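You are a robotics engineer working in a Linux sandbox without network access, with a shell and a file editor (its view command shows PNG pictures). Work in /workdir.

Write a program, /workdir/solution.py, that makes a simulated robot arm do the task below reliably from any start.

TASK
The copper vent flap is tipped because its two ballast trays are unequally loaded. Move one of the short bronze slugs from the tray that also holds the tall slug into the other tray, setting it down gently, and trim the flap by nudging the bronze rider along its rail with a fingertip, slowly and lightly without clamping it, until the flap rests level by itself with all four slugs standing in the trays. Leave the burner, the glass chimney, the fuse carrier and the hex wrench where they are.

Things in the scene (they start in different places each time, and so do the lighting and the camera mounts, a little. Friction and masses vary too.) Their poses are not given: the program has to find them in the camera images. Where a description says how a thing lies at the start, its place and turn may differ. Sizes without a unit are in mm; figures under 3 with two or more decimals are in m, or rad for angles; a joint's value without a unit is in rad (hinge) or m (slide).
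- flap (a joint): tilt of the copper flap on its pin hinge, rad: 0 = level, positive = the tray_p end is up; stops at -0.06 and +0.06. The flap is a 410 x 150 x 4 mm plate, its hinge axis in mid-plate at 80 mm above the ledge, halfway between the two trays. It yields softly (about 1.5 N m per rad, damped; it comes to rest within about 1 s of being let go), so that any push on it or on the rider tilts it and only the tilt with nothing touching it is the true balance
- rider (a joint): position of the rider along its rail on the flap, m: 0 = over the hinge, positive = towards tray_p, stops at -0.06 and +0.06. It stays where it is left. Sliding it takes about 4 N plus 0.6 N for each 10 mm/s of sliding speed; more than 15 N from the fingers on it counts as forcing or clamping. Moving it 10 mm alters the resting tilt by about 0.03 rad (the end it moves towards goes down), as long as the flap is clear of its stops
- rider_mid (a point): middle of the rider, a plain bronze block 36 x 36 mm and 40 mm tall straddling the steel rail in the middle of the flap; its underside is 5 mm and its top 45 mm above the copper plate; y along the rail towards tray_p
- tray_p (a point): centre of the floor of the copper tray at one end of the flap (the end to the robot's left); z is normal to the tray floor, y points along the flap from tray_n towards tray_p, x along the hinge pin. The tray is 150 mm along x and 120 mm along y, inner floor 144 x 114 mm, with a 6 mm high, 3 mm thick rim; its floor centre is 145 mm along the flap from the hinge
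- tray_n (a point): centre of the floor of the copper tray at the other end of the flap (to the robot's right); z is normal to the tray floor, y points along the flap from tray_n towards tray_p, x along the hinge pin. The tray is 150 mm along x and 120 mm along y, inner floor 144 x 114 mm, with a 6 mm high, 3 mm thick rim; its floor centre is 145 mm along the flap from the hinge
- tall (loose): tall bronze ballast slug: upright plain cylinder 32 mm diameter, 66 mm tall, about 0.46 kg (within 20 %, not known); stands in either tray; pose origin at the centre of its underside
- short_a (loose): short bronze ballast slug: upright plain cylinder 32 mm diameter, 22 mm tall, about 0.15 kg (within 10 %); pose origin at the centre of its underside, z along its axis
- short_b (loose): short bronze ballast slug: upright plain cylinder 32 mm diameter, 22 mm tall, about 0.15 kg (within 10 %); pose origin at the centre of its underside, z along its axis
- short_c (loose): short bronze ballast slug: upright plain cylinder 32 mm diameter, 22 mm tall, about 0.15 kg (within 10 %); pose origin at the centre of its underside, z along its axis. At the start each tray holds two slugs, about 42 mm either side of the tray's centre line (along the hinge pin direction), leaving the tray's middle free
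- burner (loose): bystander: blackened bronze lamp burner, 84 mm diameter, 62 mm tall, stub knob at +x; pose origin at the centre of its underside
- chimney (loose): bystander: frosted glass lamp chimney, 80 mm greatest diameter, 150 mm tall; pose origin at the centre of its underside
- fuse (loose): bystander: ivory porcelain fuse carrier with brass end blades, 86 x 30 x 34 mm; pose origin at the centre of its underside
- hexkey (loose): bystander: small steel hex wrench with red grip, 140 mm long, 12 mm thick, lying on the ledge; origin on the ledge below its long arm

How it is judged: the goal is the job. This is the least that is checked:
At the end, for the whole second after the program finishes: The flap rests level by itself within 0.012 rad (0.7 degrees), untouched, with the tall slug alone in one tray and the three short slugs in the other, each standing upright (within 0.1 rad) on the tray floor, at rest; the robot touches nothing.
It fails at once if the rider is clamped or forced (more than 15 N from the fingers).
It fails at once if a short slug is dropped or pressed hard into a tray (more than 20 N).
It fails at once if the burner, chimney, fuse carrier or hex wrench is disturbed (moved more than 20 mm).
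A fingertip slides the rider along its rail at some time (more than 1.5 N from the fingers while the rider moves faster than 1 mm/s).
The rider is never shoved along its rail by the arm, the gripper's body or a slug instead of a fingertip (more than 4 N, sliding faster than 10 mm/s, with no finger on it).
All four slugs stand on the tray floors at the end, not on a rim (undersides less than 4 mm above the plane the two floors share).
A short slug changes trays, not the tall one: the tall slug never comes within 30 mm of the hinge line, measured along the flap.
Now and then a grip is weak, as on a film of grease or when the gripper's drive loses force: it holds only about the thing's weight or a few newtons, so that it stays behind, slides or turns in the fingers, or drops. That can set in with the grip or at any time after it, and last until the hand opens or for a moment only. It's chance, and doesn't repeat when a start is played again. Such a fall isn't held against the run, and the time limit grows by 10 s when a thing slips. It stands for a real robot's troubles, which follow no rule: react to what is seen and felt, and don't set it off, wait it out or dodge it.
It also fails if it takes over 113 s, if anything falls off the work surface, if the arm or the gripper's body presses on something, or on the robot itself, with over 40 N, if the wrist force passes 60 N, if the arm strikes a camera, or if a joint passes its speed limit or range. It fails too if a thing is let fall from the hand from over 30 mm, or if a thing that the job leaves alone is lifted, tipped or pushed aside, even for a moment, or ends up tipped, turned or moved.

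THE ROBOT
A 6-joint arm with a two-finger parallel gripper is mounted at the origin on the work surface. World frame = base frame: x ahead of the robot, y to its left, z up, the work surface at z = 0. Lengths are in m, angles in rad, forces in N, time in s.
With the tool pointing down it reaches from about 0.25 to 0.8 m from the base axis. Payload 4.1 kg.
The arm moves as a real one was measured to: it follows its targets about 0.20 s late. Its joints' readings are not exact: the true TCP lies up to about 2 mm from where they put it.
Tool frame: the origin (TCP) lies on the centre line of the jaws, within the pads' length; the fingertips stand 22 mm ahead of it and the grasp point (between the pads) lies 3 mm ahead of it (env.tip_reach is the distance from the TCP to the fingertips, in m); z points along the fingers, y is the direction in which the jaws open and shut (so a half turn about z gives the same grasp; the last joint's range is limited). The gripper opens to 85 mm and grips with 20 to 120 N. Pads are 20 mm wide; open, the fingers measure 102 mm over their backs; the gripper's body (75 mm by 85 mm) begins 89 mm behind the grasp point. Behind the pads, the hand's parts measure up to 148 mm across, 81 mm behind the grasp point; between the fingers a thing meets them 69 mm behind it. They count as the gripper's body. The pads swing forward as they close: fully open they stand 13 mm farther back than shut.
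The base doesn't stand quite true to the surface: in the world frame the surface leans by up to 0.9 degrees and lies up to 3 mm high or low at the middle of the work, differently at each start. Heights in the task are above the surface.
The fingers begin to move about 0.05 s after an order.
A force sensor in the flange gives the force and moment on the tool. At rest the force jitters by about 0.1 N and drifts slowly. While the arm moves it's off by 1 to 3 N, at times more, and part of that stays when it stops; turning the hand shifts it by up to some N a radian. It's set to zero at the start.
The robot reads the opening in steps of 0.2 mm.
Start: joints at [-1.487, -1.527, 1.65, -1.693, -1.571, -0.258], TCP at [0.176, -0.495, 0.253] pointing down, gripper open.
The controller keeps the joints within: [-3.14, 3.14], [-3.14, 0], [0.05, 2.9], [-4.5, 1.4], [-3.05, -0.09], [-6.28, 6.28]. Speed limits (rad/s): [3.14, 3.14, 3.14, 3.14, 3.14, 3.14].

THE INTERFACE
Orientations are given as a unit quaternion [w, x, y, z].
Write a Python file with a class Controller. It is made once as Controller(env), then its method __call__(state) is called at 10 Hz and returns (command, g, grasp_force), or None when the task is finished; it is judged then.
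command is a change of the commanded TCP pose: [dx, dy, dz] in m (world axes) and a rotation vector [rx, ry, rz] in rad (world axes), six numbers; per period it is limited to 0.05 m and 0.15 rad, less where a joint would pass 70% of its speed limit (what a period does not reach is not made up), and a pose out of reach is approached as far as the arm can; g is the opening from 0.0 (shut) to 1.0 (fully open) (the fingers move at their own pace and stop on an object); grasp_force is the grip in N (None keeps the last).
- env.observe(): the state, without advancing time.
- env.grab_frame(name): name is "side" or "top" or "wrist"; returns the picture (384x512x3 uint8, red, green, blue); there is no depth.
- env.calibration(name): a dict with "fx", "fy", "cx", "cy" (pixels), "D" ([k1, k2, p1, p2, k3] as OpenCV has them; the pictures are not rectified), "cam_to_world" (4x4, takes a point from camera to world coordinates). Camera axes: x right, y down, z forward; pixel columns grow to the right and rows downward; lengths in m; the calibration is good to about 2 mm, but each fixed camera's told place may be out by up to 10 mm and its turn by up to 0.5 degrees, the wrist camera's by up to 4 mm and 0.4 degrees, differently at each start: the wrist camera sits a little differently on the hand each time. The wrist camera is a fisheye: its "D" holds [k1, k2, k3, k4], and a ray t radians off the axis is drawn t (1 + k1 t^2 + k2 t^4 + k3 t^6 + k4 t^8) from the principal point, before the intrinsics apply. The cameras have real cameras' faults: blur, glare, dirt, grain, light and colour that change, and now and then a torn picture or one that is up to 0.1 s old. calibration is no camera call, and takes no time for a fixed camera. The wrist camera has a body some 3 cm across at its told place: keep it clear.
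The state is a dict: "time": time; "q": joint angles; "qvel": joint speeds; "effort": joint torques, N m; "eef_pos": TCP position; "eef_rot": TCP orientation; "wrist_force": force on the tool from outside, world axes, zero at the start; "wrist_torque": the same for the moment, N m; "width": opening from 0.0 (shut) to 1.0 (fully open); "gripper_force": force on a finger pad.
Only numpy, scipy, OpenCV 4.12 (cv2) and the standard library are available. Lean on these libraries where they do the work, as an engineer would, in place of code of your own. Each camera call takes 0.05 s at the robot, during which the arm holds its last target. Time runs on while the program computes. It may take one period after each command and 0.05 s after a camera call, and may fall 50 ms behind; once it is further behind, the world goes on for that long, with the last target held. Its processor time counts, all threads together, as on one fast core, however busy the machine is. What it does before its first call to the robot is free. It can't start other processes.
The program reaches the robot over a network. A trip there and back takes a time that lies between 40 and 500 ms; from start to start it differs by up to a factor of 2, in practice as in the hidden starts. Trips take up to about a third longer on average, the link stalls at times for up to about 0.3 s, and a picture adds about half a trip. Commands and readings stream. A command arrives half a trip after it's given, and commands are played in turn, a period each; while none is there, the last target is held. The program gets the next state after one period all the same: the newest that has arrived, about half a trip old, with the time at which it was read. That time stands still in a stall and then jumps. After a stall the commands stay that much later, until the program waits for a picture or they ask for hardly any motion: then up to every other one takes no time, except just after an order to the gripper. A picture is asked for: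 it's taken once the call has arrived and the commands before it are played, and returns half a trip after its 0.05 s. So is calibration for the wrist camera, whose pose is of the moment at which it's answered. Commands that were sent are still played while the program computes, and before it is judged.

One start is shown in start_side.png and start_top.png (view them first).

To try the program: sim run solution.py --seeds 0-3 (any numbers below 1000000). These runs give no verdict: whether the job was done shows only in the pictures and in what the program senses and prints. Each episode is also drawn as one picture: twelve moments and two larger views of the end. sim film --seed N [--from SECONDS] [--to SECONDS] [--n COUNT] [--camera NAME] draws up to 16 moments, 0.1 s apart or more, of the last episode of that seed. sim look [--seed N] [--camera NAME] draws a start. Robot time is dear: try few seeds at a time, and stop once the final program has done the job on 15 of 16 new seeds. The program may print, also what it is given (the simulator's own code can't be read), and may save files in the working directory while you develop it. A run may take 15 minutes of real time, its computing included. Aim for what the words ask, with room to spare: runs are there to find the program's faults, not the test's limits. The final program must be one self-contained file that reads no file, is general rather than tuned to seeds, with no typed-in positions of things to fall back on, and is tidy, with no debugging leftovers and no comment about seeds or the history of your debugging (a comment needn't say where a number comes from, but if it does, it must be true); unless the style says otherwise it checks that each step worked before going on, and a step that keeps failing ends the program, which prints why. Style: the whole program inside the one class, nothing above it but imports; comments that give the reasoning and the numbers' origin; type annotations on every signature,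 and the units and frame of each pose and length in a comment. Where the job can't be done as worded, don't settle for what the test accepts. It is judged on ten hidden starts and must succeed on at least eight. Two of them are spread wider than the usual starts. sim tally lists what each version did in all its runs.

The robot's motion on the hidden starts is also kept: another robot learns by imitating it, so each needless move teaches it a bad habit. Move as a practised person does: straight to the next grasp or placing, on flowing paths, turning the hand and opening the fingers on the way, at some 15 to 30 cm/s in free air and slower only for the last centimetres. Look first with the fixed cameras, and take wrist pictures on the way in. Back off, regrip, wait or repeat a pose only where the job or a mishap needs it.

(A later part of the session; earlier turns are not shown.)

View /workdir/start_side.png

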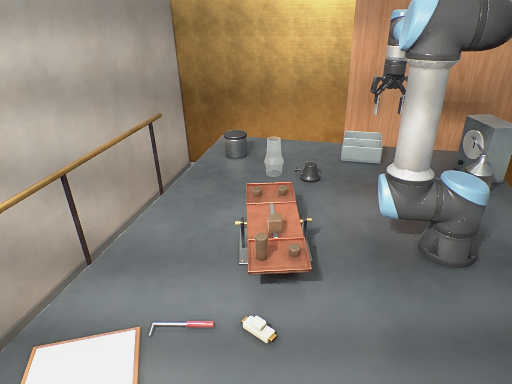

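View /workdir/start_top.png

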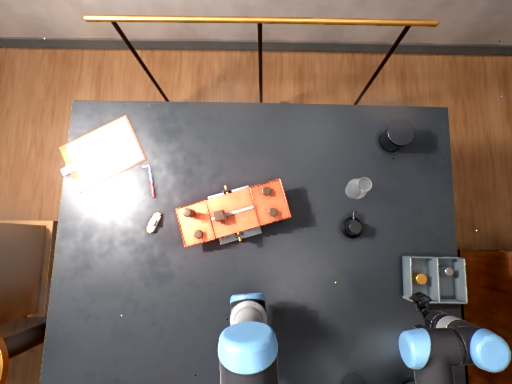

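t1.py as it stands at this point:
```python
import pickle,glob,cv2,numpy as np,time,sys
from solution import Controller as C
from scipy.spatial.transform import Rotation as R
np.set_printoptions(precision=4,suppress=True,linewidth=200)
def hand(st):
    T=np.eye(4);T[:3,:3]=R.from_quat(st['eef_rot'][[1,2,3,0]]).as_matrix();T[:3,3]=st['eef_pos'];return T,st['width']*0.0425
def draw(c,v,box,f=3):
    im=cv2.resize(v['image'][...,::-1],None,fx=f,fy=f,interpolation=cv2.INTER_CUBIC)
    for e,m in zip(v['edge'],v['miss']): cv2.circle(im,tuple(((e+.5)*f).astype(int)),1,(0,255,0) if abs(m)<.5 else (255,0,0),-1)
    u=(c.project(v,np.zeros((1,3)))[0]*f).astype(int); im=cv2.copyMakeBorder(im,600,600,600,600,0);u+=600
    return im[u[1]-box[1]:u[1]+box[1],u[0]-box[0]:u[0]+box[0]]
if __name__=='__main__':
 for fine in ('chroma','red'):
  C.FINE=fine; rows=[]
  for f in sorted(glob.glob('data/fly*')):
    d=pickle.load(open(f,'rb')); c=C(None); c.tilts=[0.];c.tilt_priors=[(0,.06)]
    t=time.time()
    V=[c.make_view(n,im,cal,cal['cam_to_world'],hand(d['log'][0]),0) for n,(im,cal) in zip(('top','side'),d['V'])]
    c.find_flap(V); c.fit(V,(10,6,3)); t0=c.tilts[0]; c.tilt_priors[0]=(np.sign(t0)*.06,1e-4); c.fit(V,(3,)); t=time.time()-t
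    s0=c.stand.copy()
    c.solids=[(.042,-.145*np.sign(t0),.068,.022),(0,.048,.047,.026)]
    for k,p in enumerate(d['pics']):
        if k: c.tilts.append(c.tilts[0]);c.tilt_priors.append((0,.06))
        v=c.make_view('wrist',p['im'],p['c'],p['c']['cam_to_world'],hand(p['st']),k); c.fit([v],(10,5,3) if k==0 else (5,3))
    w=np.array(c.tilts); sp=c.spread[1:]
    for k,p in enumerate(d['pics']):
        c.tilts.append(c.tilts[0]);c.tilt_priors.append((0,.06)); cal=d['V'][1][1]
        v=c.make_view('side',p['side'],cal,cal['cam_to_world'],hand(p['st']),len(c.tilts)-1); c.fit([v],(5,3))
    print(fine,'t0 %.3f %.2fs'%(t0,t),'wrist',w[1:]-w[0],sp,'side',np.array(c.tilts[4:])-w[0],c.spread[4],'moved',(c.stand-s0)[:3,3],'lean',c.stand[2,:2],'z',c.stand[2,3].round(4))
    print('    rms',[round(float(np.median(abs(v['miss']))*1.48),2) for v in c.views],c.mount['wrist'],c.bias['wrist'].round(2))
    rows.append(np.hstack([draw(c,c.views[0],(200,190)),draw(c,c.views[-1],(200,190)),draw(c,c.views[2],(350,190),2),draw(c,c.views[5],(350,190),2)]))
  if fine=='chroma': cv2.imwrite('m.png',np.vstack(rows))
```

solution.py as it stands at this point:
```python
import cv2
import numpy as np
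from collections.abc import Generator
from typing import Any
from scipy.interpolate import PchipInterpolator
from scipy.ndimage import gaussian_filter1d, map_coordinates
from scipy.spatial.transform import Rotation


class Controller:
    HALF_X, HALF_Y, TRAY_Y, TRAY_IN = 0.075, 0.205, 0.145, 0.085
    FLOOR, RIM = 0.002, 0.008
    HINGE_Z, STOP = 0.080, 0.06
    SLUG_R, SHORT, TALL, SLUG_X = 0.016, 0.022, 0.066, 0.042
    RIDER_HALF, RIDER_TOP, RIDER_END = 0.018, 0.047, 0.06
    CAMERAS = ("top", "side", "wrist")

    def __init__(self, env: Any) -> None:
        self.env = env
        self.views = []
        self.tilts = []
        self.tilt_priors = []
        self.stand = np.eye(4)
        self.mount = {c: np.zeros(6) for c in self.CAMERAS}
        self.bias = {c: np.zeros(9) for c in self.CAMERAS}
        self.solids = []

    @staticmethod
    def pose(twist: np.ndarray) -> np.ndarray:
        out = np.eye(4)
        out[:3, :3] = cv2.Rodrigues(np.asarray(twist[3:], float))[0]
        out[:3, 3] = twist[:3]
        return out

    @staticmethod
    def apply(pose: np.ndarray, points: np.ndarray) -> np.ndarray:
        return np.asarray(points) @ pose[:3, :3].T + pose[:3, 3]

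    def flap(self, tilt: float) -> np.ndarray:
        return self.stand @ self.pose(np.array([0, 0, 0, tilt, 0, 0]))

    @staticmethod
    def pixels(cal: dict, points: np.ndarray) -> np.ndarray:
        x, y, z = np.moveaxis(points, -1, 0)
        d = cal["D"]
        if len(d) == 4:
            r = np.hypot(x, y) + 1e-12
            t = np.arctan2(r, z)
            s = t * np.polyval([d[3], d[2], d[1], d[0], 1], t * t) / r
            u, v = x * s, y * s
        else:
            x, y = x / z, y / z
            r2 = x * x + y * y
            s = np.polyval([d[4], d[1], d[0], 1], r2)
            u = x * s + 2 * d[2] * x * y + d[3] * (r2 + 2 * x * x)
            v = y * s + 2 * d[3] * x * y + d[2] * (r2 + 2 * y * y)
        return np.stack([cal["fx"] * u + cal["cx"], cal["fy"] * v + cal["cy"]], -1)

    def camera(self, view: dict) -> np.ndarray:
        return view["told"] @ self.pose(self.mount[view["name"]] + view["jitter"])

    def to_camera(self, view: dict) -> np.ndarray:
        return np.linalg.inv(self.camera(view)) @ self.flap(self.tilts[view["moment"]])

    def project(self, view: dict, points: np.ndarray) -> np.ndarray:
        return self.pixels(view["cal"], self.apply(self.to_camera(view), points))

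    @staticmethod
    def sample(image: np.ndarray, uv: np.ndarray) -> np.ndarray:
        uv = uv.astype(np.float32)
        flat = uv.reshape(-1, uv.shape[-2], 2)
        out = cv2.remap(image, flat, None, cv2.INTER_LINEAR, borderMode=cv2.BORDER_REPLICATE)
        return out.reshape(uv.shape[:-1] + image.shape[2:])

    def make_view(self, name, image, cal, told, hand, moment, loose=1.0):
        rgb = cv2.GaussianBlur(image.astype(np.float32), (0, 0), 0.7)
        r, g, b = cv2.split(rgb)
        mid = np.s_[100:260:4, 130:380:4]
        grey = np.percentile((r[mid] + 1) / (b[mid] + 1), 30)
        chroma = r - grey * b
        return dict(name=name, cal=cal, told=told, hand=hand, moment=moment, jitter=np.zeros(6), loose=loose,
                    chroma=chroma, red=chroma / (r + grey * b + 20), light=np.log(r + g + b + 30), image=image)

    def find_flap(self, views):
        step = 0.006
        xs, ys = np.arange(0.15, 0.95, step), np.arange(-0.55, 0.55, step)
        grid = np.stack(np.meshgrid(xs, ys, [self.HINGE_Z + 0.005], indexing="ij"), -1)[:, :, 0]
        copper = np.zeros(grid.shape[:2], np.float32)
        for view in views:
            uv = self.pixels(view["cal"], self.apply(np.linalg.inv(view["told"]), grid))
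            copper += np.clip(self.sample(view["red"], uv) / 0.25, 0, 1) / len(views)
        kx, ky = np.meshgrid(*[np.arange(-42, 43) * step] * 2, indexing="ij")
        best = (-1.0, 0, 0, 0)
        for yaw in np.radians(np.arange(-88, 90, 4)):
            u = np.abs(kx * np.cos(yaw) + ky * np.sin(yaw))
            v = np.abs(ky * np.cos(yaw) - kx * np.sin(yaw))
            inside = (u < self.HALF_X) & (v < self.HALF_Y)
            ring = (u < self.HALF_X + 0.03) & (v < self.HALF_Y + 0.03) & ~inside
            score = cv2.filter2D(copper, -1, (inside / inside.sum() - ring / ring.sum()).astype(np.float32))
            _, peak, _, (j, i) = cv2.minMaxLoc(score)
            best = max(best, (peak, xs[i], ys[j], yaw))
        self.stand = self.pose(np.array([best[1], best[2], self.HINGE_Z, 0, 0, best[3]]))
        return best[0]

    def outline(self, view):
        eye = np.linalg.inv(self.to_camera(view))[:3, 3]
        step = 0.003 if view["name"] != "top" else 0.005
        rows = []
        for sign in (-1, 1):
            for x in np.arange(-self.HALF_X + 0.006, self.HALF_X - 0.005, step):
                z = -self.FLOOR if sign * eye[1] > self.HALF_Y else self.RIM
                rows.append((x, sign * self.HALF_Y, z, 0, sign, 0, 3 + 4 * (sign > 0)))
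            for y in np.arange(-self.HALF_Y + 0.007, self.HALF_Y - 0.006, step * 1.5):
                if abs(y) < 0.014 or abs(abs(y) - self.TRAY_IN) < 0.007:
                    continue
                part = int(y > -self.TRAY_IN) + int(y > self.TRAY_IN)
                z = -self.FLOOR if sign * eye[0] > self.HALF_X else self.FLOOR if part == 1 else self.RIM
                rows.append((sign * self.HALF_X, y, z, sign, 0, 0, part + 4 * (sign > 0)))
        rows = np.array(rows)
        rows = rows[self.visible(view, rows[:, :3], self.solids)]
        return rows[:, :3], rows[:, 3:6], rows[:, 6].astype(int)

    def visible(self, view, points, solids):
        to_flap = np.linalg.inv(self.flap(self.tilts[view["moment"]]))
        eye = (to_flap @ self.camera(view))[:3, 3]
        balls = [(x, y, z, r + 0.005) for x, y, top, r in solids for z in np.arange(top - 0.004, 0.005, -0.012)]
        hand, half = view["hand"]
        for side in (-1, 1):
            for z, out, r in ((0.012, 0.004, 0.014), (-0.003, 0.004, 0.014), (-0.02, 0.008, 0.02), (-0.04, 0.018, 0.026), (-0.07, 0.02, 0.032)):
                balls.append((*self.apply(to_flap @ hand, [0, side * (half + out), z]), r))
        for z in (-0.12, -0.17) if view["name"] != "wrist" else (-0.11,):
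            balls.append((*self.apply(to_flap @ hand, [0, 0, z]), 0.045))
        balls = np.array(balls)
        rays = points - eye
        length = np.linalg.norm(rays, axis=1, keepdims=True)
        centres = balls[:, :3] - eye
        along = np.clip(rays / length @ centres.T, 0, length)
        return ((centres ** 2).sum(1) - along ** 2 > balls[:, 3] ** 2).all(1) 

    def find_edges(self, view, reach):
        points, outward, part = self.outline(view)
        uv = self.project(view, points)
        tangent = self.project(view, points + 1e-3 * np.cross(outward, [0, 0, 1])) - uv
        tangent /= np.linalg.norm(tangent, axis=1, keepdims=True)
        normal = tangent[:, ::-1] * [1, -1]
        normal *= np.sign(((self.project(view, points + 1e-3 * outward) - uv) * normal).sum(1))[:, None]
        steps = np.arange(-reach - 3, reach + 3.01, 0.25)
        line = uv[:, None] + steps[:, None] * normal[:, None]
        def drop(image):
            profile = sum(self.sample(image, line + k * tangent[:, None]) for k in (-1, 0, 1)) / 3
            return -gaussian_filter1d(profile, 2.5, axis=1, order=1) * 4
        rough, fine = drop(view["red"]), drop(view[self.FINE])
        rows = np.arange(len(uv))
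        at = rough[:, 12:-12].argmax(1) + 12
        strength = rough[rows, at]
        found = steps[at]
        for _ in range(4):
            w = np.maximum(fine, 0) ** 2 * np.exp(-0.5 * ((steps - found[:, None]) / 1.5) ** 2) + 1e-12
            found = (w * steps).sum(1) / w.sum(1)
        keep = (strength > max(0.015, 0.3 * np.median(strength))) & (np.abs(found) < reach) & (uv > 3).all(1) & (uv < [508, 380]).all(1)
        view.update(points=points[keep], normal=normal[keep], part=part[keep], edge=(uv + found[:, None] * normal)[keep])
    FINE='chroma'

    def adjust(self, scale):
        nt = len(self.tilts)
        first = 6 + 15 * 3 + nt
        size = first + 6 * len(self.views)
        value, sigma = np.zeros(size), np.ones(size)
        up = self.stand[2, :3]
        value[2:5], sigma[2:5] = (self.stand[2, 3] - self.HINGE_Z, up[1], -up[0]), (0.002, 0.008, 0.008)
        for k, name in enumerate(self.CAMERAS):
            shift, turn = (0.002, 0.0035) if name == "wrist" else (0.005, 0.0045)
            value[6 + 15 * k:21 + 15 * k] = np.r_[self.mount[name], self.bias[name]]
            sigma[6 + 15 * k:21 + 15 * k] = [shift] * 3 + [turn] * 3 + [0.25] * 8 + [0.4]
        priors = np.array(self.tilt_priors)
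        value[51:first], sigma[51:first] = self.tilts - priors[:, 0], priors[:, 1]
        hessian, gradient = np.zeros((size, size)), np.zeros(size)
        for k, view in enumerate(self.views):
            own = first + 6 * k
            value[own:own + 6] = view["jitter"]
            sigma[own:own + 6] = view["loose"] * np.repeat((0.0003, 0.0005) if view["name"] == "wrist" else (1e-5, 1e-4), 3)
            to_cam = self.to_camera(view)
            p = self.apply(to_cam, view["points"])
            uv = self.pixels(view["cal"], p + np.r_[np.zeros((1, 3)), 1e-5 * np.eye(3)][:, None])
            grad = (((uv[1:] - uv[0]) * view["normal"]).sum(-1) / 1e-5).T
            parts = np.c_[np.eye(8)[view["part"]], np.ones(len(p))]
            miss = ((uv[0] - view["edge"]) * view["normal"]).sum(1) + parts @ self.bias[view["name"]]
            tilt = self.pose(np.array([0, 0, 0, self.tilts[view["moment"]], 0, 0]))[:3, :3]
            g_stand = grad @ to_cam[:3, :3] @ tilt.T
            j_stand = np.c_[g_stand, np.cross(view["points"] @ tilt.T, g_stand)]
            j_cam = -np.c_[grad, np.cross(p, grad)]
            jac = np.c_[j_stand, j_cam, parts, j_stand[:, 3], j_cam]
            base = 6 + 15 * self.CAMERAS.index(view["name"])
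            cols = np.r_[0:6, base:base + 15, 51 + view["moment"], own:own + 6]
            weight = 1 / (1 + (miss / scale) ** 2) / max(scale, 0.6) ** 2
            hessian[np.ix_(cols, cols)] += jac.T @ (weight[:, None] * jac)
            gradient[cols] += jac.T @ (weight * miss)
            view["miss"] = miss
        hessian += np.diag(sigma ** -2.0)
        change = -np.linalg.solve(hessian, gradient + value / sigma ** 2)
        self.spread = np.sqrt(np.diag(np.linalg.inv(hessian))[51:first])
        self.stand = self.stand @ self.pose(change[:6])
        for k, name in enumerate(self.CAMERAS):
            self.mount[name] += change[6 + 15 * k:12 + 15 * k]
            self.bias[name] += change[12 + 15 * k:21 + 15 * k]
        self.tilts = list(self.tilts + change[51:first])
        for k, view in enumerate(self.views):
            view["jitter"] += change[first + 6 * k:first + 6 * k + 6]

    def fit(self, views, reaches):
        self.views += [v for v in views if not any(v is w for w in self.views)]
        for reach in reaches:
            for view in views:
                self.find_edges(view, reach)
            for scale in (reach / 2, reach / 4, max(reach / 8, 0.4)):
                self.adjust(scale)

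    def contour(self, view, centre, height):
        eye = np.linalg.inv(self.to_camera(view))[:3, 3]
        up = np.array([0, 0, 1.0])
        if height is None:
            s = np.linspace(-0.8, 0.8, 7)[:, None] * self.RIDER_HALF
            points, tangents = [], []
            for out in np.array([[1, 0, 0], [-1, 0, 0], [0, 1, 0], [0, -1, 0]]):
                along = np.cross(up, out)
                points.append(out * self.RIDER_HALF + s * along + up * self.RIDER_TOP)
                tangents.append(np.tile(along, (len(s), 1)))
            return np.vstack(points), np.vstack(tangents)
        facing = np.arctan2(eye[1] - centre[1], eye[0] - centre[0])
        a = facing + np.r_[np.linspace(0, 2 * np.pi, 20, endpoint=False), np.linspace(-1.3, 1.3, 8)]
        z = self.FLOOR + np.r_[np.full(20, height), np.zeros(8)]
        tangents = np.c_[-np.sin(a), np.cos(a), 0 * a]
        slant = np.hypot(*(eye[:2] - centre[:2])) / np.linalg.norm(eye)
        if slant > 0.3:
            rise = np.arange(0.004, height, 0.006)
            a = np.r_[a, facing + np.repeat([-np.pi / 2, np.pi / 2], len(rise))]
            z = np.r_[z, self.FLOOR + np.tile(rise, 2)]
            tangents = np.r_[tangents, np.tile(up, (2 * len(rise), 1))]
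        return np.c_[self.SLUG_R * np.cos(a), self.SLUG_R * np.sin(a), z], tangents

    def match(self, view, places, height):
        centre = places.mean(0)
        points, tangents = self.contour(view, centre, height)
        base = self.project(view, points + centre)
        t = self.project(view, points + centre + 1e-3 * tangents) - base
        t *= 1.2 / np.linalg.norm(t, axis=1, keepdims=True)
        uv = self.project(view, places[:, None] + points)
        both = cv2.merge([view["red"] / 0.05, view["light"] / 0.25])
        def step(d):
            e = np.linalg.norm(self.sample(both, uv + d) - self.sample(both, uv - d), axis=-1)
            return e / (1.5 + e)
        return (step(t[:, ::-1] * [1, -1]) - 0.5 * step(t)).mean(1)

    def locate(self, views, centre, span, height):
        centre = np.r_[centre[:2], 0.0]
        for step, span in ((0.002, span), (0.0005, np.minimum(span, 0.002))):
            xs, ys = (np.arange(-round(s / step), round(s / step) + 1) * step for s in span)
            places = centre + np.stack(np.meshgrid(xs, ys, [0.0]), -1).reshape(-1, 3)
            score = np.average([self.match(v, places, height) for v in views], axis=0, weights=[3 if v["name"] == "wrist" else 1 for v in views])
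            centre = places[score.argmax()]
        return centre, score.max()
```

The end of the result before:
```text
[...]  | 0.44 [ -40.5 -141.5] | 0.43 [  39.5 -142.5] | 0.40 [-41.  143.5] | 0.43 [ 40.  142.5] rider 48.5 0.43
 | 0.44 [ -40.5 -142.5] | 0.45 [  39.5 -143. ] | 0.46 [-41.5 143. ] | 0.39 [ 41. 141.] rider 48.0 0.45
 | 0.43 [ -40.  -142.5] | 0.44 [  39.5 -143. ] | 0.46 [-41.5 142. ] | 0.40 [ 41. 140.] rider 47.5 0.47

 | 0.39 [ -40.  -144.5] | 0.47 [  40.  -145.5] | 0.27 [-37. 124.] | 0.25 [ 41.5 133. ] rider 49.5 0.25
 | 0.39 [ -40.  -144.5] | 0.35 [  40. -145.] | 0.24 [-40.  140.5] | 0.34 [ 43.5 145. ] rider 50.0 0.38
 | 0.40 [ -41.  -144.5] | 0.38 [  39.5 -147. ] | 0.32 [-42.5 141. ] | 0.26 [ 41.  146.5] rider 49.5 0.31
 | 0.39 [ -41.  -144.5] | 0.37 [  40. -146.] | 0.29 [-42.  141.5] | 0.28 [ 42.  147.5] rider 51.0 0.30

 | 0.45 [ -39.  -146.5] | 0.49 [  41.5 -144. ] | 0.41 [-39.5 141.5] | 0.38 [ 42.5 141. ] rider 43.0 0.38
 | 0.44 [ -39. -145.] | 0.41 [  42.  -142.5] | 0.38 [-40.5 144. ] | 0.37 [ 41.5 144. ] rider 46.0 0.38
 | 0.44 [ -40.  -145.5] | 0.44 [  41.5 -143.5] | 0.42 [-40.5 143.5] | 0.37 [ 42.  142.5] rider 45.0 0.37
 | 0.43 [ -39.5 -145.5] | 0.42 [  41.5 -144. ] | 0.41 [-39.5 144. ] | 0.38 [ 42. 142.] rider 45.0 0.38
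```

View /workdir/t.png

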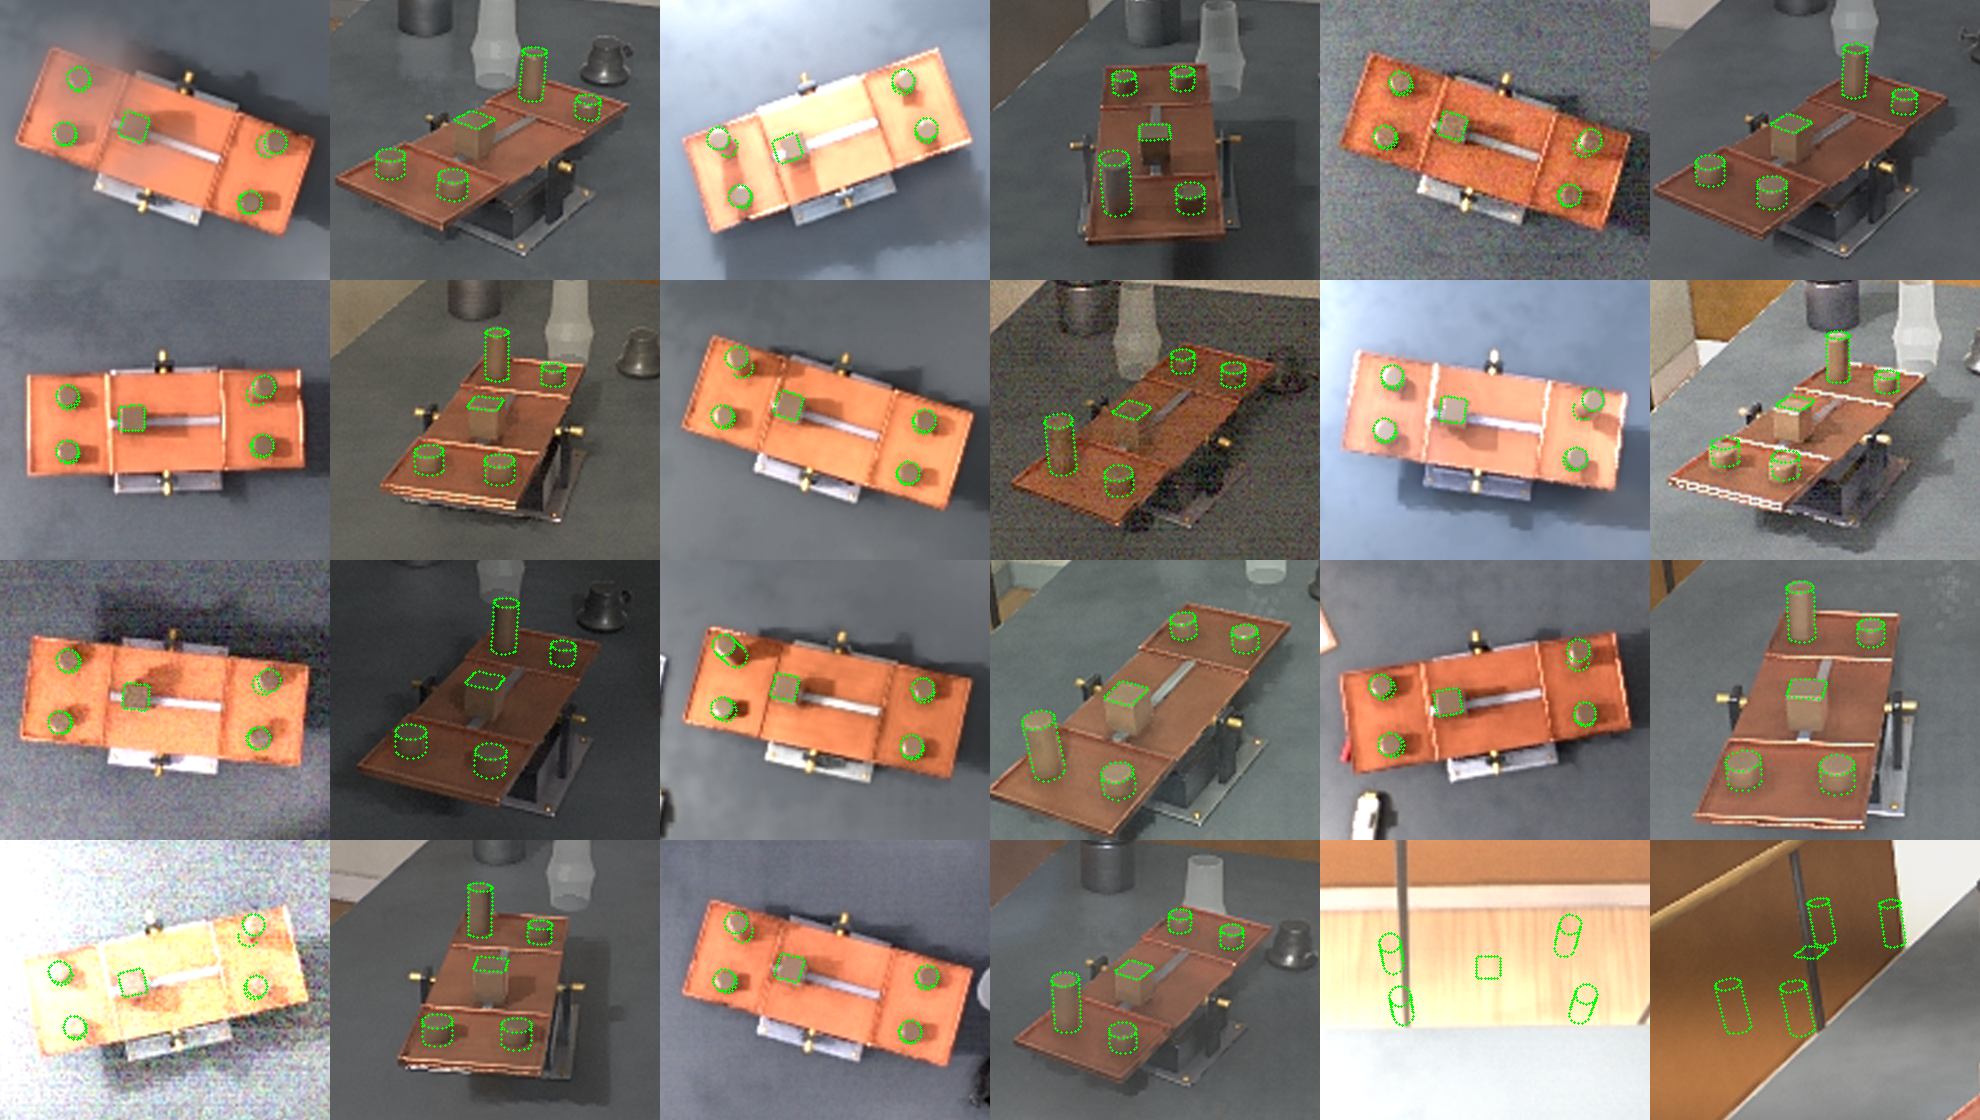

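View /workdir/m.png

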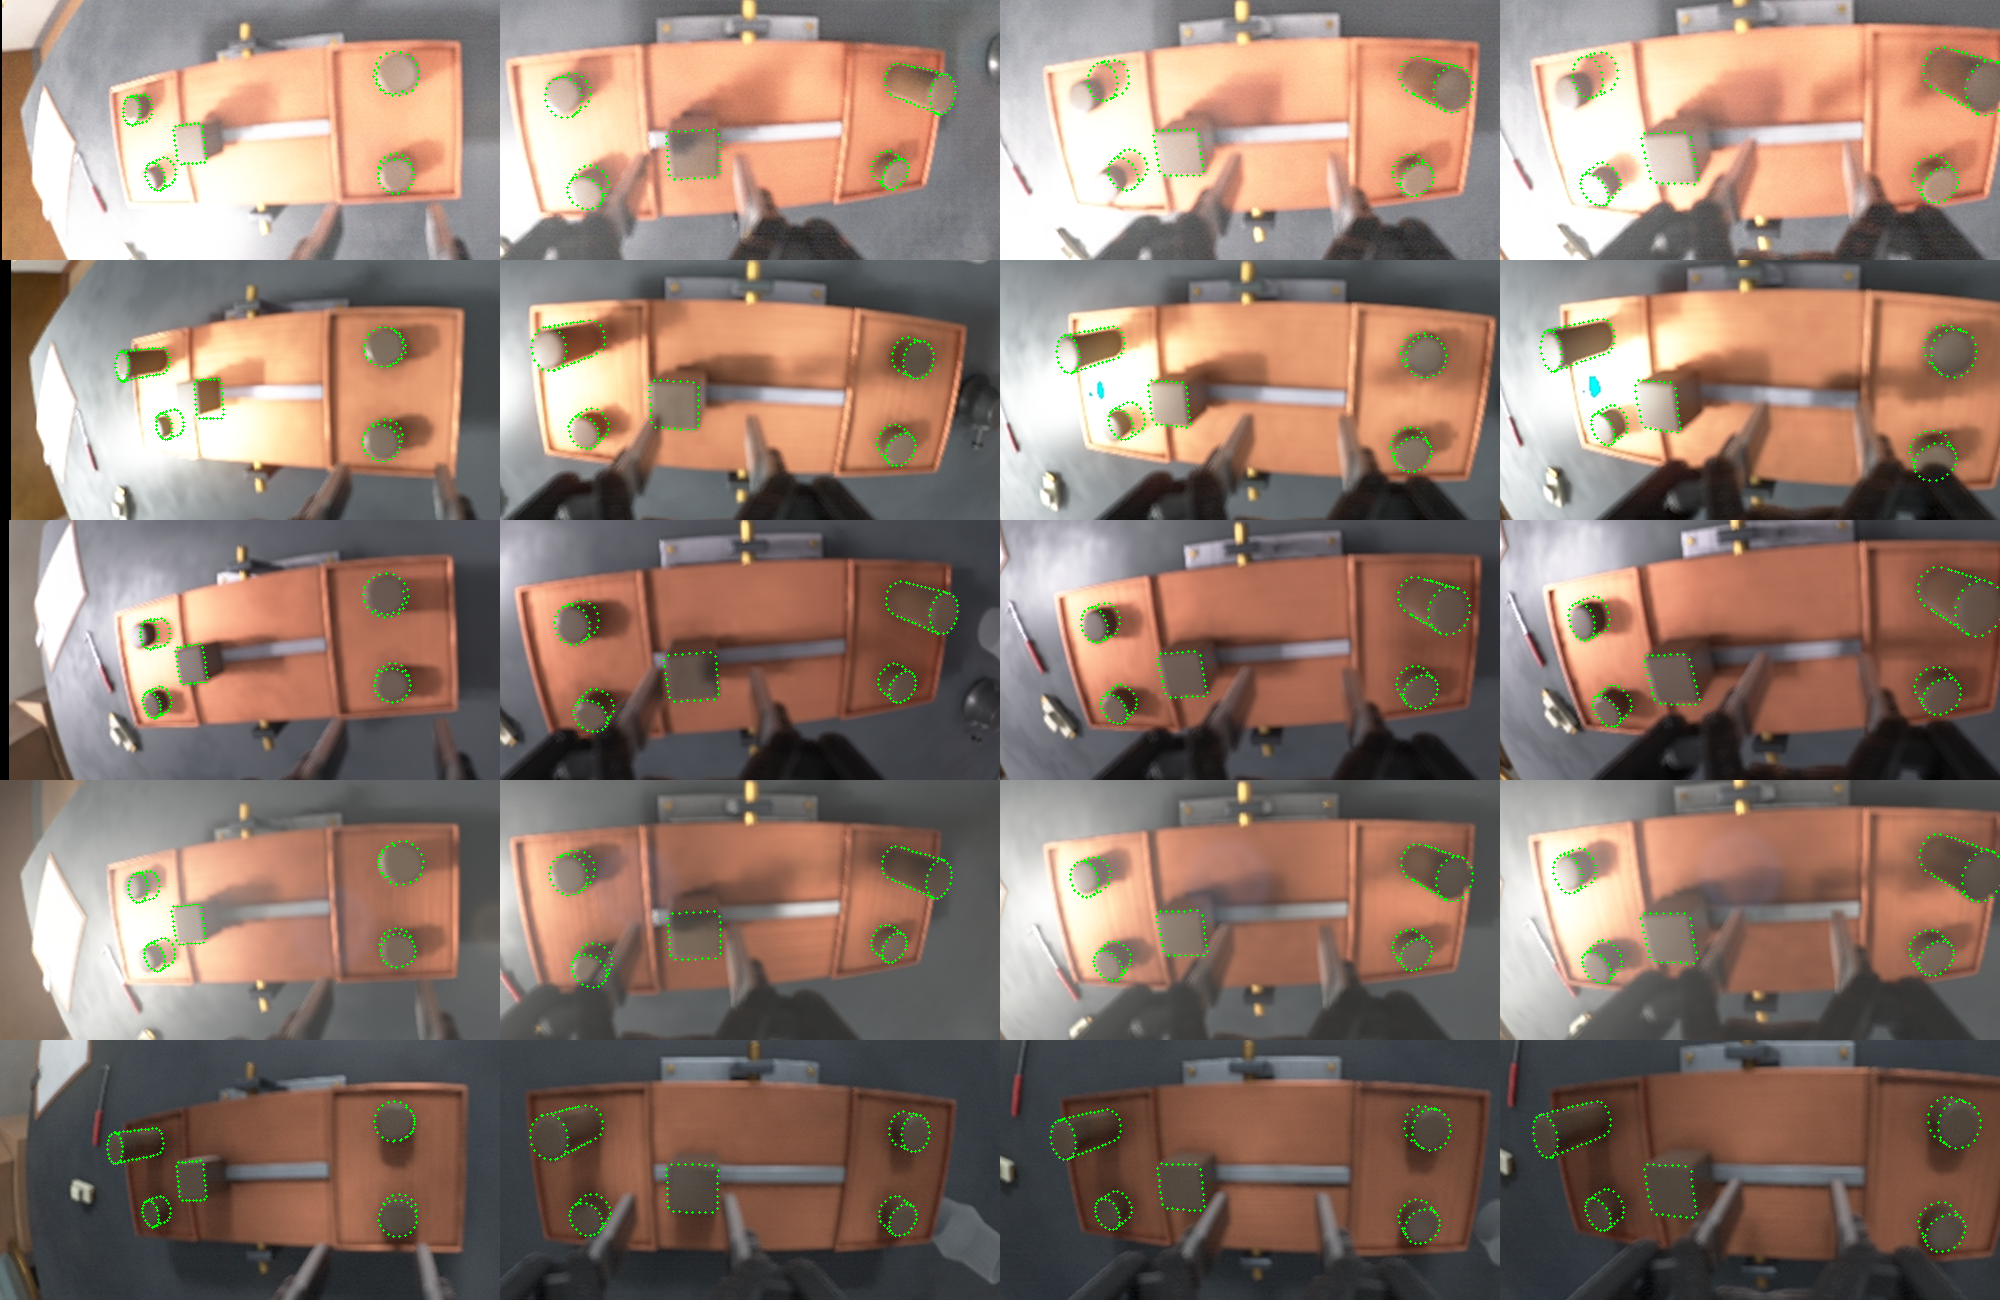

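```bash
cd /workdir; python3 - <<'E'
s=open('solution.py').read()
a=s.index("    def find_flap"); b=s.index("    def outline")
s=s[:a]+'''    def find_flap(self, views):
        step = 0.006
        xs, ys = np.arange(0.05, 1.0, step), np.arange(-0.65, 0.65, step)
        grid = np.stack(np.meshgrid(xs, ys, [self.HINGE_Z + 0.005], indexing="ij"), -1)[:, :, 0]
        copper = np.zeros(grid.shape[:2], np.float32)
        for view in views:
            uv = self.pixels(view["cal"], self.apply(np.linalg.inv(view["told"]), grid))
            seen = (uv > 0).all(-1) & (uv < [511, 383]).all(-1)
            copper += seen * np.clip(self.sample(view["red"], uv) / 0.2, 0, 1) / len(views)
        reachable = np.abs(np.linalg.norm(grid[..., :2], axis=-1) - 0.55) < 0.27
        kx, ky = np.meshgrid(*[np.arange(-42, 43) * step] * 2, indexing="ij")
        best = (-1.0, 0, 0, 0)
        for yaw in np.radians(np.arange(-80, 81, 5)):
            u, v = kx * np.cos(yaw) + ky * np.sin(yaw), ky * np.cos(yaw) - kx * np.sin(yaw)
            inside = (np.abs(u) < self.HALF_X) & (np.abs(v) < self.HALF_Y)
            ring = (np.abs(u) < self.HALF_X + 0.03) & (np.abs(v) < self.HALF_Y + 0.03) & ~inside
            halves = [cv2.filter2D(copper, -1, (inside / inside.sum() - half / half.sum()).astype(np.float32))
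                      for half in (ring & (u > 0), ring & (u < 0))]
            _, peak, _, (j, i) = cv2.minMaxLoc(np.minimum(*halves) * reachable)
            best = max(best, (peak, xs[i], ys[j], yaw))
        self.stand = self.pose(np.array([best[1], best[2], self.HINGE_Z, 0, 0, best[3]]))
        return best[0]

'''+s[b:]
s=s.replace('''        self.solids = []
''','''        self.solids = []
        self.script = None
''')
s+='''
    def __call__(self, state):
        self.state = state
        if self.script is None:
            self.script = self.job()
        try:
            return next(self.script, None)
        except RuntimeError as problem:
            print("Stopped:", problem)
            return None

    def hand(self, state):
        out = np.eye(4)
        out[:3, :3] = Rotation.from_quat(np.roll(state["eef_rot"], -1)).as_matrix()
        out[:3, 3] = state["eef_pos"]
        return out

    def tool(self, tip, tilt, gap):
        out = np.diag([1.0, -1.0, -1.0, 1.0])
        out[:3, 3] = tip
        out[2, 3] += self.env.tip_reach - 0.013 * (gap / 0.085) ** 2
        return self.flap(tilt) @ out

    def hold(self, ticks):
        for _ in range(ticks):
            yield np.zeros(6), self.gap / 0.085, 40.0

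    def follow(self, legs, stop=None, blend=5):
        poses = [self.target] + [p for p, _ in legs]
        places = np.array([p[:3, 3] for p in poses])
        turns = np.array([cv2.Rodrigues(p[:3, :3] @ poses[0][:3, :3].T)[0].ravel() for p in poses])
        spans = np.maximum(np.linalg.norm(np.diff(places, axis=0), axis=1) / [v for _, v in legs],
                           np.linalg.norm(np.diff(turns, axis=0), axis=1) / 1.0) + 1e-3
        times = np.r_[0, np.cumsum(spans)]
        ticks = np.linspace(0, times[-1], int(np.ceil(times[-1] / 0.1)) + 1)
        window = np.hanning(blend + 2)[1:-1]
        steps = np.array([np.convolve(np.diff(np.interp(ticks, times, c)), window / window.sum()) for c in np.c_[places, turns].T]).T
        for done in np.cumsum(steps, axis=0):
            if stop is not None and stop():
                return False
            goal = self.pose(done)
            goal[:3, :3], goal[:3, 3] = goal[:3, :3] @ poses[0][:3, :3], places[0] + done[:3]
            command = np.r_[goal[:3, 3] - self.target[:3, 3], Rotation.from_matrix(goal[:3, :3] @ self.target[:3, :3].T).as_rotvec()]
            self.target = goal
            yield command, self.gap / 0.085, 40.0
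        return True

    def new_moment(self, guess, sigma=0.06):
        self.tilts.append(guess)
        self.tilt_priors.append((guess, sigma))
        return len(self.tilts) - 1

    def picture(self, name, moment, loose=1.0):
        image = self.env.grab_frame(name)
        state = self.env.observe()
        hand = self.hand(state)
        told = hand @ self.hand_eye if name == "wrist" else self.cal[name]["cam_to_world"]
        return self.make_view(name, image, self.cal[name], told, (hand, state["width"] * 0.0425), moment, loose)

    def log(self, *a):
        print("%.1f" % self.state["time"], *[np.round(x, 4) if isinstance(x, (float, np.ndarray, list)) else x for x in a])

    def set_solids(self):
        self.solids = [(*self.tall[:2], self.FLOOR + self.TALL, self.SLUG_R), (0, self.rider, self.RIDER_TOP, 0.024)]
        self.solids += [(*p[:2], self.FLOOR + self.SHORT, self.SLUG_R) for p in self.others]

    def survey(self):
        views = [self.picture(name, self.new_moment(0.0) if name == "top" else 0) for name in ("top", "side")]
        s = self.find_flap(views)
        self.fit(views, (10, 6, 3))
        self.source = -np.sign(self.tilts[0])
        self.log("flap", s, self.tilts[0])
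        self.tilt_priors[0] = (-self.source * self.STOP, 1e-4)
        self.fit(views, (3,))
        spots = {(sx, sy, h): self.locate(views, np.array([sx * self.SLUG_X, sy * self.TRAY_Y]), (0.012, 0.02), h)
                 for sx in (-1, 1) for sy in (-1, 1) for h in (self.SHORT, self.TALL)}
        sy = self.source
        sx = max((-1, 1), key=lambda sx: spots[sx, sy, self.TALL][1] - spots[sx, sy, self.SHORT][1])
        self.tall, self.slug = spots[sx, sy, self.TALL][0], spots[-sx, sy, self.SHORT][0]
        self.others = [spots[sx, -sy, self.SHORT][0] for sx in (-1, 1)]
        self.rider = self.locate(views, np.zeros(2), (0, self.RIDER_END), None)[0][1]
        self.set_solids()
        self.fit(views, (3,))
        self.fixed = views
        self.log("survey", self.tall, self.slug, self.rider)

    def job(self):
        self.target = self.hand(self.state)
        self.gap = 0.085
        self.cal = {name: self.env.calibration(name) for name in self.CAMERAS}
        self.hand_eye = np.linalg.inv(self.target) @ self.cal["wrist"]["cam_to_world"]
        self.survey()
        yield from self.move_slug()
        yield from self.trim()

    def move_slug(self):
        up = np.array([0, 0, 1.0])
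        tilt = self.tilts[0]
        self.gap = 0.056
        yield from self.follow([(self.tool(self.slug + 0.1 * up, tilt, self.gap), 0.28)], blend=7)
        yield from self.hold(1)
        view = self.picture("wrist", 0, 3.0)
        self.fit([view], (10, 5, 3))
        self.slug, score = self.locate([view], self.slug, (0.008, 0.012), self.SHORT)
        self.log("slug", self.slug, score, self.stand[2])
        grip = self.slug + (self.FLOOR + 0.006) * up
        yield from self.follow([(self.tool(grip + 0.02 * up, tilt, 0.032), 0.16), (self.tool(grip, tilt, 0.032), 0.06)])
        yield from self.hold(1)
        self.gap = 0.0
        for _ in range(25):
            yield from self.hold(1)
            if self.state["gripper_force"] > 5 and self.state["width"] * 0.085 < 0.04 or self.state["width"] < 0.25:
                break
        self.log("grip", self.state["width"] * 0.085, self.state["gripper_force"])
        dest = -self.source
        side = np.sign(self.slug[0])
        spot = np.array([np.mean([p[0] for p in self.others]), dest * self.TRAY_Y, 0])
        high = 0.048
        lost = lambda: self.state["width"] * 0.085 < 0.02
        ok = yield from self.follow([
            (self.tool(grip + 0.022 * up, tilt, 0.032), 0.1),
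            (self.tool([side * 0.05, -dest * 0.09, high - 0.01], 0, 0.032), 0.2),
            (self.tool([side * 0.05, dest * 0.08, high], 0, 0.032), 0.22),
            (self.tool(spot + high * up, 0, 0.032), 0.16)], lost)
        if not ok:
            raise RuntimeError("lost")
        yield from self.hold(1)
        m = self.new_moment(0.0)
        view = self.picture("wrist", m, 3.0)
        self.fit([view], (10, 5, 3))
        tilt = self.tilts[m]
        self.rider, score = self.locate([view], np.array([0, self.rider]), (0, 0.012), None)
        self.rider = self.rider[1]
        self.log("over", tilt, self.rider, score, self.state["width"] * 0.085)
        room = (self.STOP + dest * tilt) * self.TRAY_Y
        press = min(0.004, room - 0.002)
        rest = spot + (self.FLOOR + 0.006 - press) * up
        yield from self.follow([(self.tool(rest + 0.012 * up, tilt, 0.032), 0.08), (self.tool(rest, tilt, 0.032), 0.025)], blend=3)
        yield from self.hold(2)
        yield from self.placed(rest, tilt)
        self.gap = 0.056
        yield from self.hold(3)
        self.slug = spot
        self.others.append(spot)
        self.tilt = tilt

    def placed(self, rest, tilt):
        yield from self.hold(0)

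    def measure(self):
        self.set_solids()
        m = self.new_moment(self.tilt)
        side = self.picture("side", m)
        self.fit([side], (8, 4, 3))
        w = self.new_moment(self.tilts[m])
        wrist = self.picture("wrist", w)
        self.fit([wrist], (6, 3))
        place, score = self.locate([wrist], np.array([0, self.rider]), (0, 0.012), None)
        self.log("measure side", self.tilts[m], "wrist", self.tilts[w], "rider", place[1], "expected", self.rider, score)
        self.rider, self.tilt = place[1], self.tilts[m]

    def at_rider(self, y, z=0.024):
        return self.tool([0, y, z], 0, self.gap)

    def push(self, goal):
        d = np.sign(goal - self.rider)
        clear = self.gap / 2 - self.RIDER_HALF
        end = goal + self.offset + d * (clear + 0.002)
        touch = self.rider + self.offset + d * (clear - 0.003)
        yield from self.follow([(self.at_rider(touch), 0.04), (self.at_rider(end), 0.02)], blend=3)
        yield from self.hold(2)
        yield from self.follow([(self.at_rider(goal + self.offset), 0.05)], blend=3)
        yield from self.hold(7)
        self.rider = goal
        self.measure()
        self.offset += 0.7 * (goal - self.rider)

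    def trim(self):
        self.offset = 0.0
        here = self.apply(np.linalg.inv(self.stand), self.target[:3, 3])
        self.gap = 0.060
        yield from self.follow([(self.tool([here[0], here[1], 0.062], 0, self.gap), 0.15), (self.at_rider(self.rider, 0.068), 0.2)])
        yield from self.hold(1)
        self.measure()
        yield from self.follow([(self.at_rider(self.rider), 0.08)])
        for n in range(8):
            if abs(self.tilt) < 0.004:
                break
            if abs(self.tilt) < 0.055:
                goal = self.rider + self.tilt / 3.0
            elif n == 0:
                goal = 0.0
            else:
                goal = self.rider + np.sign(self.tilt) * 0.03
            yield from self.push(np.clip(goal, -0.057, 0.057))
        yield from self.finish()

    def finish(self):
        yield from self.follow([(self.at_rider(self.rider + self.offset, 0.09), 0.15)])
'''
open('solution.py','w').write(s)
E
cat > dev.py <<'E'
import sys
src=open('solution.py').read().replace('class Controller:','class Base:').replace('Controller.','Base.')
src+='''
import pickle
class Controller(Base):
    def __init__(s,env):
        super().__init__(env); s.states=[]; s.cmds=[]; s.allviews=[]
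    def make_view(s,*a,**k):
        v=super().make_view(*a,**k); v['t']=s.state['time']; s.allviews.append(v); return v
    def save(s):
        name='data/TAG_%.2f_%.2f_%.2f.pk'%tuple(s.cal['top']['cam_to_world'][:3,3]*100)
        V=[{k:x for k,x in v.items() if k not in('red','chroma','light')} for v in s.allviews]
        pickle.dump(dict(states=s.states,cmds=s.cmds,views=V,**{k:getattr(s,k,None) for k in 'tilts stand mount bias tall slug others rider notes'.split()}),open(name,'wb'))
        return name
    def __call__(s,st):
        r=super().__call__(st); s.states.append(st); s.cmds.append((s.target.copy(),s.gap))
        if r is None: print(s.save())
        return r
'''.replace('TAG',sys.argv[1])
for f in sys.argv[2:]: src+=open(f).read()
open('run_dev.py','w').write(src)
E
cat > x_sweep.txt <<'E'
    def finish(s):
        r=s.rider; s.log('SWEEP')
        for d in (0.026,0.016,0.011,0.006,0.0,-0.006,-0.011,-0.016,-0.026):
            yield from s.push(float(np.clip(r+d,-.057,.057)))
        yield from super().finish()
E
python3 t2.py | head -12 | cut -c1-30; python3 dev.py a x_sweep.txt; sim run run_dev.py --seeds 4-5
```

```text
0 0.63 t0 0.058  | 0.41 0.31 [
1 0.70 t0 -0.044  | 0.38 0.29 
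2 0.68 t0 0.067  | 0.44 0.31 [
3 0.71 t0 0.043  | 0.40 0.28 [
4 0.64 t0 -0.065  | 0.42 0.27 
5 0.70 t0 0.094  | 0.38 0.24 [
6 0.70 t0 0.055  | 0.40 0.29 [
7 0.67 t0 -0.050  | 0.47 0.28 
8 0.74 t0 0.051  | 0.44 0.30 [
9 0.61 t0 0.053  | 0.28 0.21 [
10 0.65 t0 -0.055  | 0.43 0.30
11 0.46 t0 -0.062  | 0.39 0.25
seed 4: ran (70.32 s, 1.57 s of it while the program computed)
  peaks (forces smoothed over 0.04 s; joint_speed as a share of its limit): {'wrist_N': 8.41, 'joint_speed': 0.22}
  printed:
    0.0 flap 0.6632 -0.0665
    0.0 survey [0.0415 0.147  0.    ] [-0.0405  0.1485  0.    ] 0.056
    4.3 slug [-0.0395  0.1445  0.    ] 0.4489 [-0.0079 -0.0071  0.9999  0.0805]
    6.8 grip 0.0286 40.9834
    9.2 over -0.0894 0.042 0.2551 0.0286
    12.7 measure side -0.0599 wrist -0.065 rider 0.0535 expected 0.042 0.5051
    19.4 measure side 0.0506 wrist 0.0547 rider 0.0005 expected 0.0 0.4459
    23.2 measure side -0.0059 wrist -0.0075 rider 0.0169 expected 0.0174 0.4407
    26.2 measure side 0.0043 wrist 0.0035 rider 0.0144 expected 0.0149 0.4376
    29.2 measure side -0.0044 wrist -0.0046 rider 0.0163 expected 0.0158 0.434
    32.2 measure side 0.0045 wrist 0.0035 rider 0.0144 expected 0.0149 0.4358
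    35.2 measure side -0.0035 wrist -0.0048 rider 0.0164 expected 0.0159 0.4283
    35.2 SWEEP
    39.5 measure side -0.0585 wrist -0.0651 rider 0.0424 expected 0.0424 0.4158
    43.0 measure side -0.0464 wrist -0.0491 rider 0.0289 expected 0.0324 0.4437
    46.2 measure side -0.0393 wrist -0.0431 rider 0.0274 expected 0.0274 0.4359
    49.5 measure side -0.0275 wrist -0.0269 rider 0.0234 expected 0.0224 0.4356
    53.0 measure side -0.0051 wrist -0.0055 rider 0.0174 expected 0.0164 0.4346
    56.5 measure side 0.0154 wrist 0.0174 rider 0.0109 expected 0.0104 0.4402
    59.8 measure side 0.0314 wrist 0.0353 rider 0.0064 expected 0.0054 0.4395
    63.1 measure side 0.051 wrist 0.0553 rider 0.0014 expected 0.0004 0.445
    66.8 measure side 0.0566 wrist 0.064 rider -0.0091 expected -0.0096 0.4407
    data/a_39.19_-2.15_124.62.pk
seed 5: ran (57.74 s, 1.09 s of it while the program computed)
  peaks (forces smoothed over 0.04 s; joint_speed as a share of its limit): {'wrist_N': 8.2, 'joint_speed': 0.17}
  printed:
    0.0 flap 0.6939 0.0942
    0.0 survey [ 0.04   -0.1425  0.    ] [-0.0395 -0.1375  0.    ] 0.053
    3.7 slug [-0.038 -0.141  0.   ] 0.4516 [1.000e-04 1.410e-02 9.999e-01 7.820e-02]
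    5.9 grip 0.0284 40.9258
    8.3 over -0.0329 0.048 0.3638 0.0284
    11.8 measure side -0.0569 wrist -0.0616 rider 0.0455 expected 0.048 0.3967
    17.9 measure side -0.0375 wrist -0.0405 rider -0.0025 expected 0.0 0.3899
    21.4 measure side 0.0052 wrist 0.0036 rider -0.015 expected -0.015 0.4115
    24.3 measure side -0.0031 wrist -0.0018 rider -0.0132 expected -0.0132 0.4078
    24.3 SWEEP
    28.4 measure side -0.0557 wrist -0.0585 rider 0.0108 expected 0.0128 0.4057
    31.6 measure side -0.0532 wrist -0.0565 rider 0.0028 expected 0.0028 0.4006
    34.7 measure side -0.0384 wrist -0.0399 rider -0.0022 expected -0.0022 0.4011
    37.9 measure side -0.0216 wrist -0.0233 rider -0.0067 expected -0.0072 0.4125
    41.1 measure side -0.0027 wrist -0.0032 rider -0.0122 expected -0.0132 0.4206
    44.4 measure side 0.0221 wrist 0.0187 rider -0.0192 expected -0.0192 0.4197
    47.6 measure side 0.0363 wrist 0.0355 rider -0.0237 expected -0.0242 0.4208
    50.9 measure side 0.0535 wrist 0.0548 rider -0.0292 expected -0.0292 0.4199
    54.4 measure side 0.0621 wrist 0.0619 rider -0.0392 expected -0.0392 0.4235
    data/a_39.14_-1.65_122.99.pk
seed 4 drawn, picture: /workdir/pics/film_22_4.png
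seed 5 drawn, picture: /workdir/pics/film_22_5.png
2 run
```

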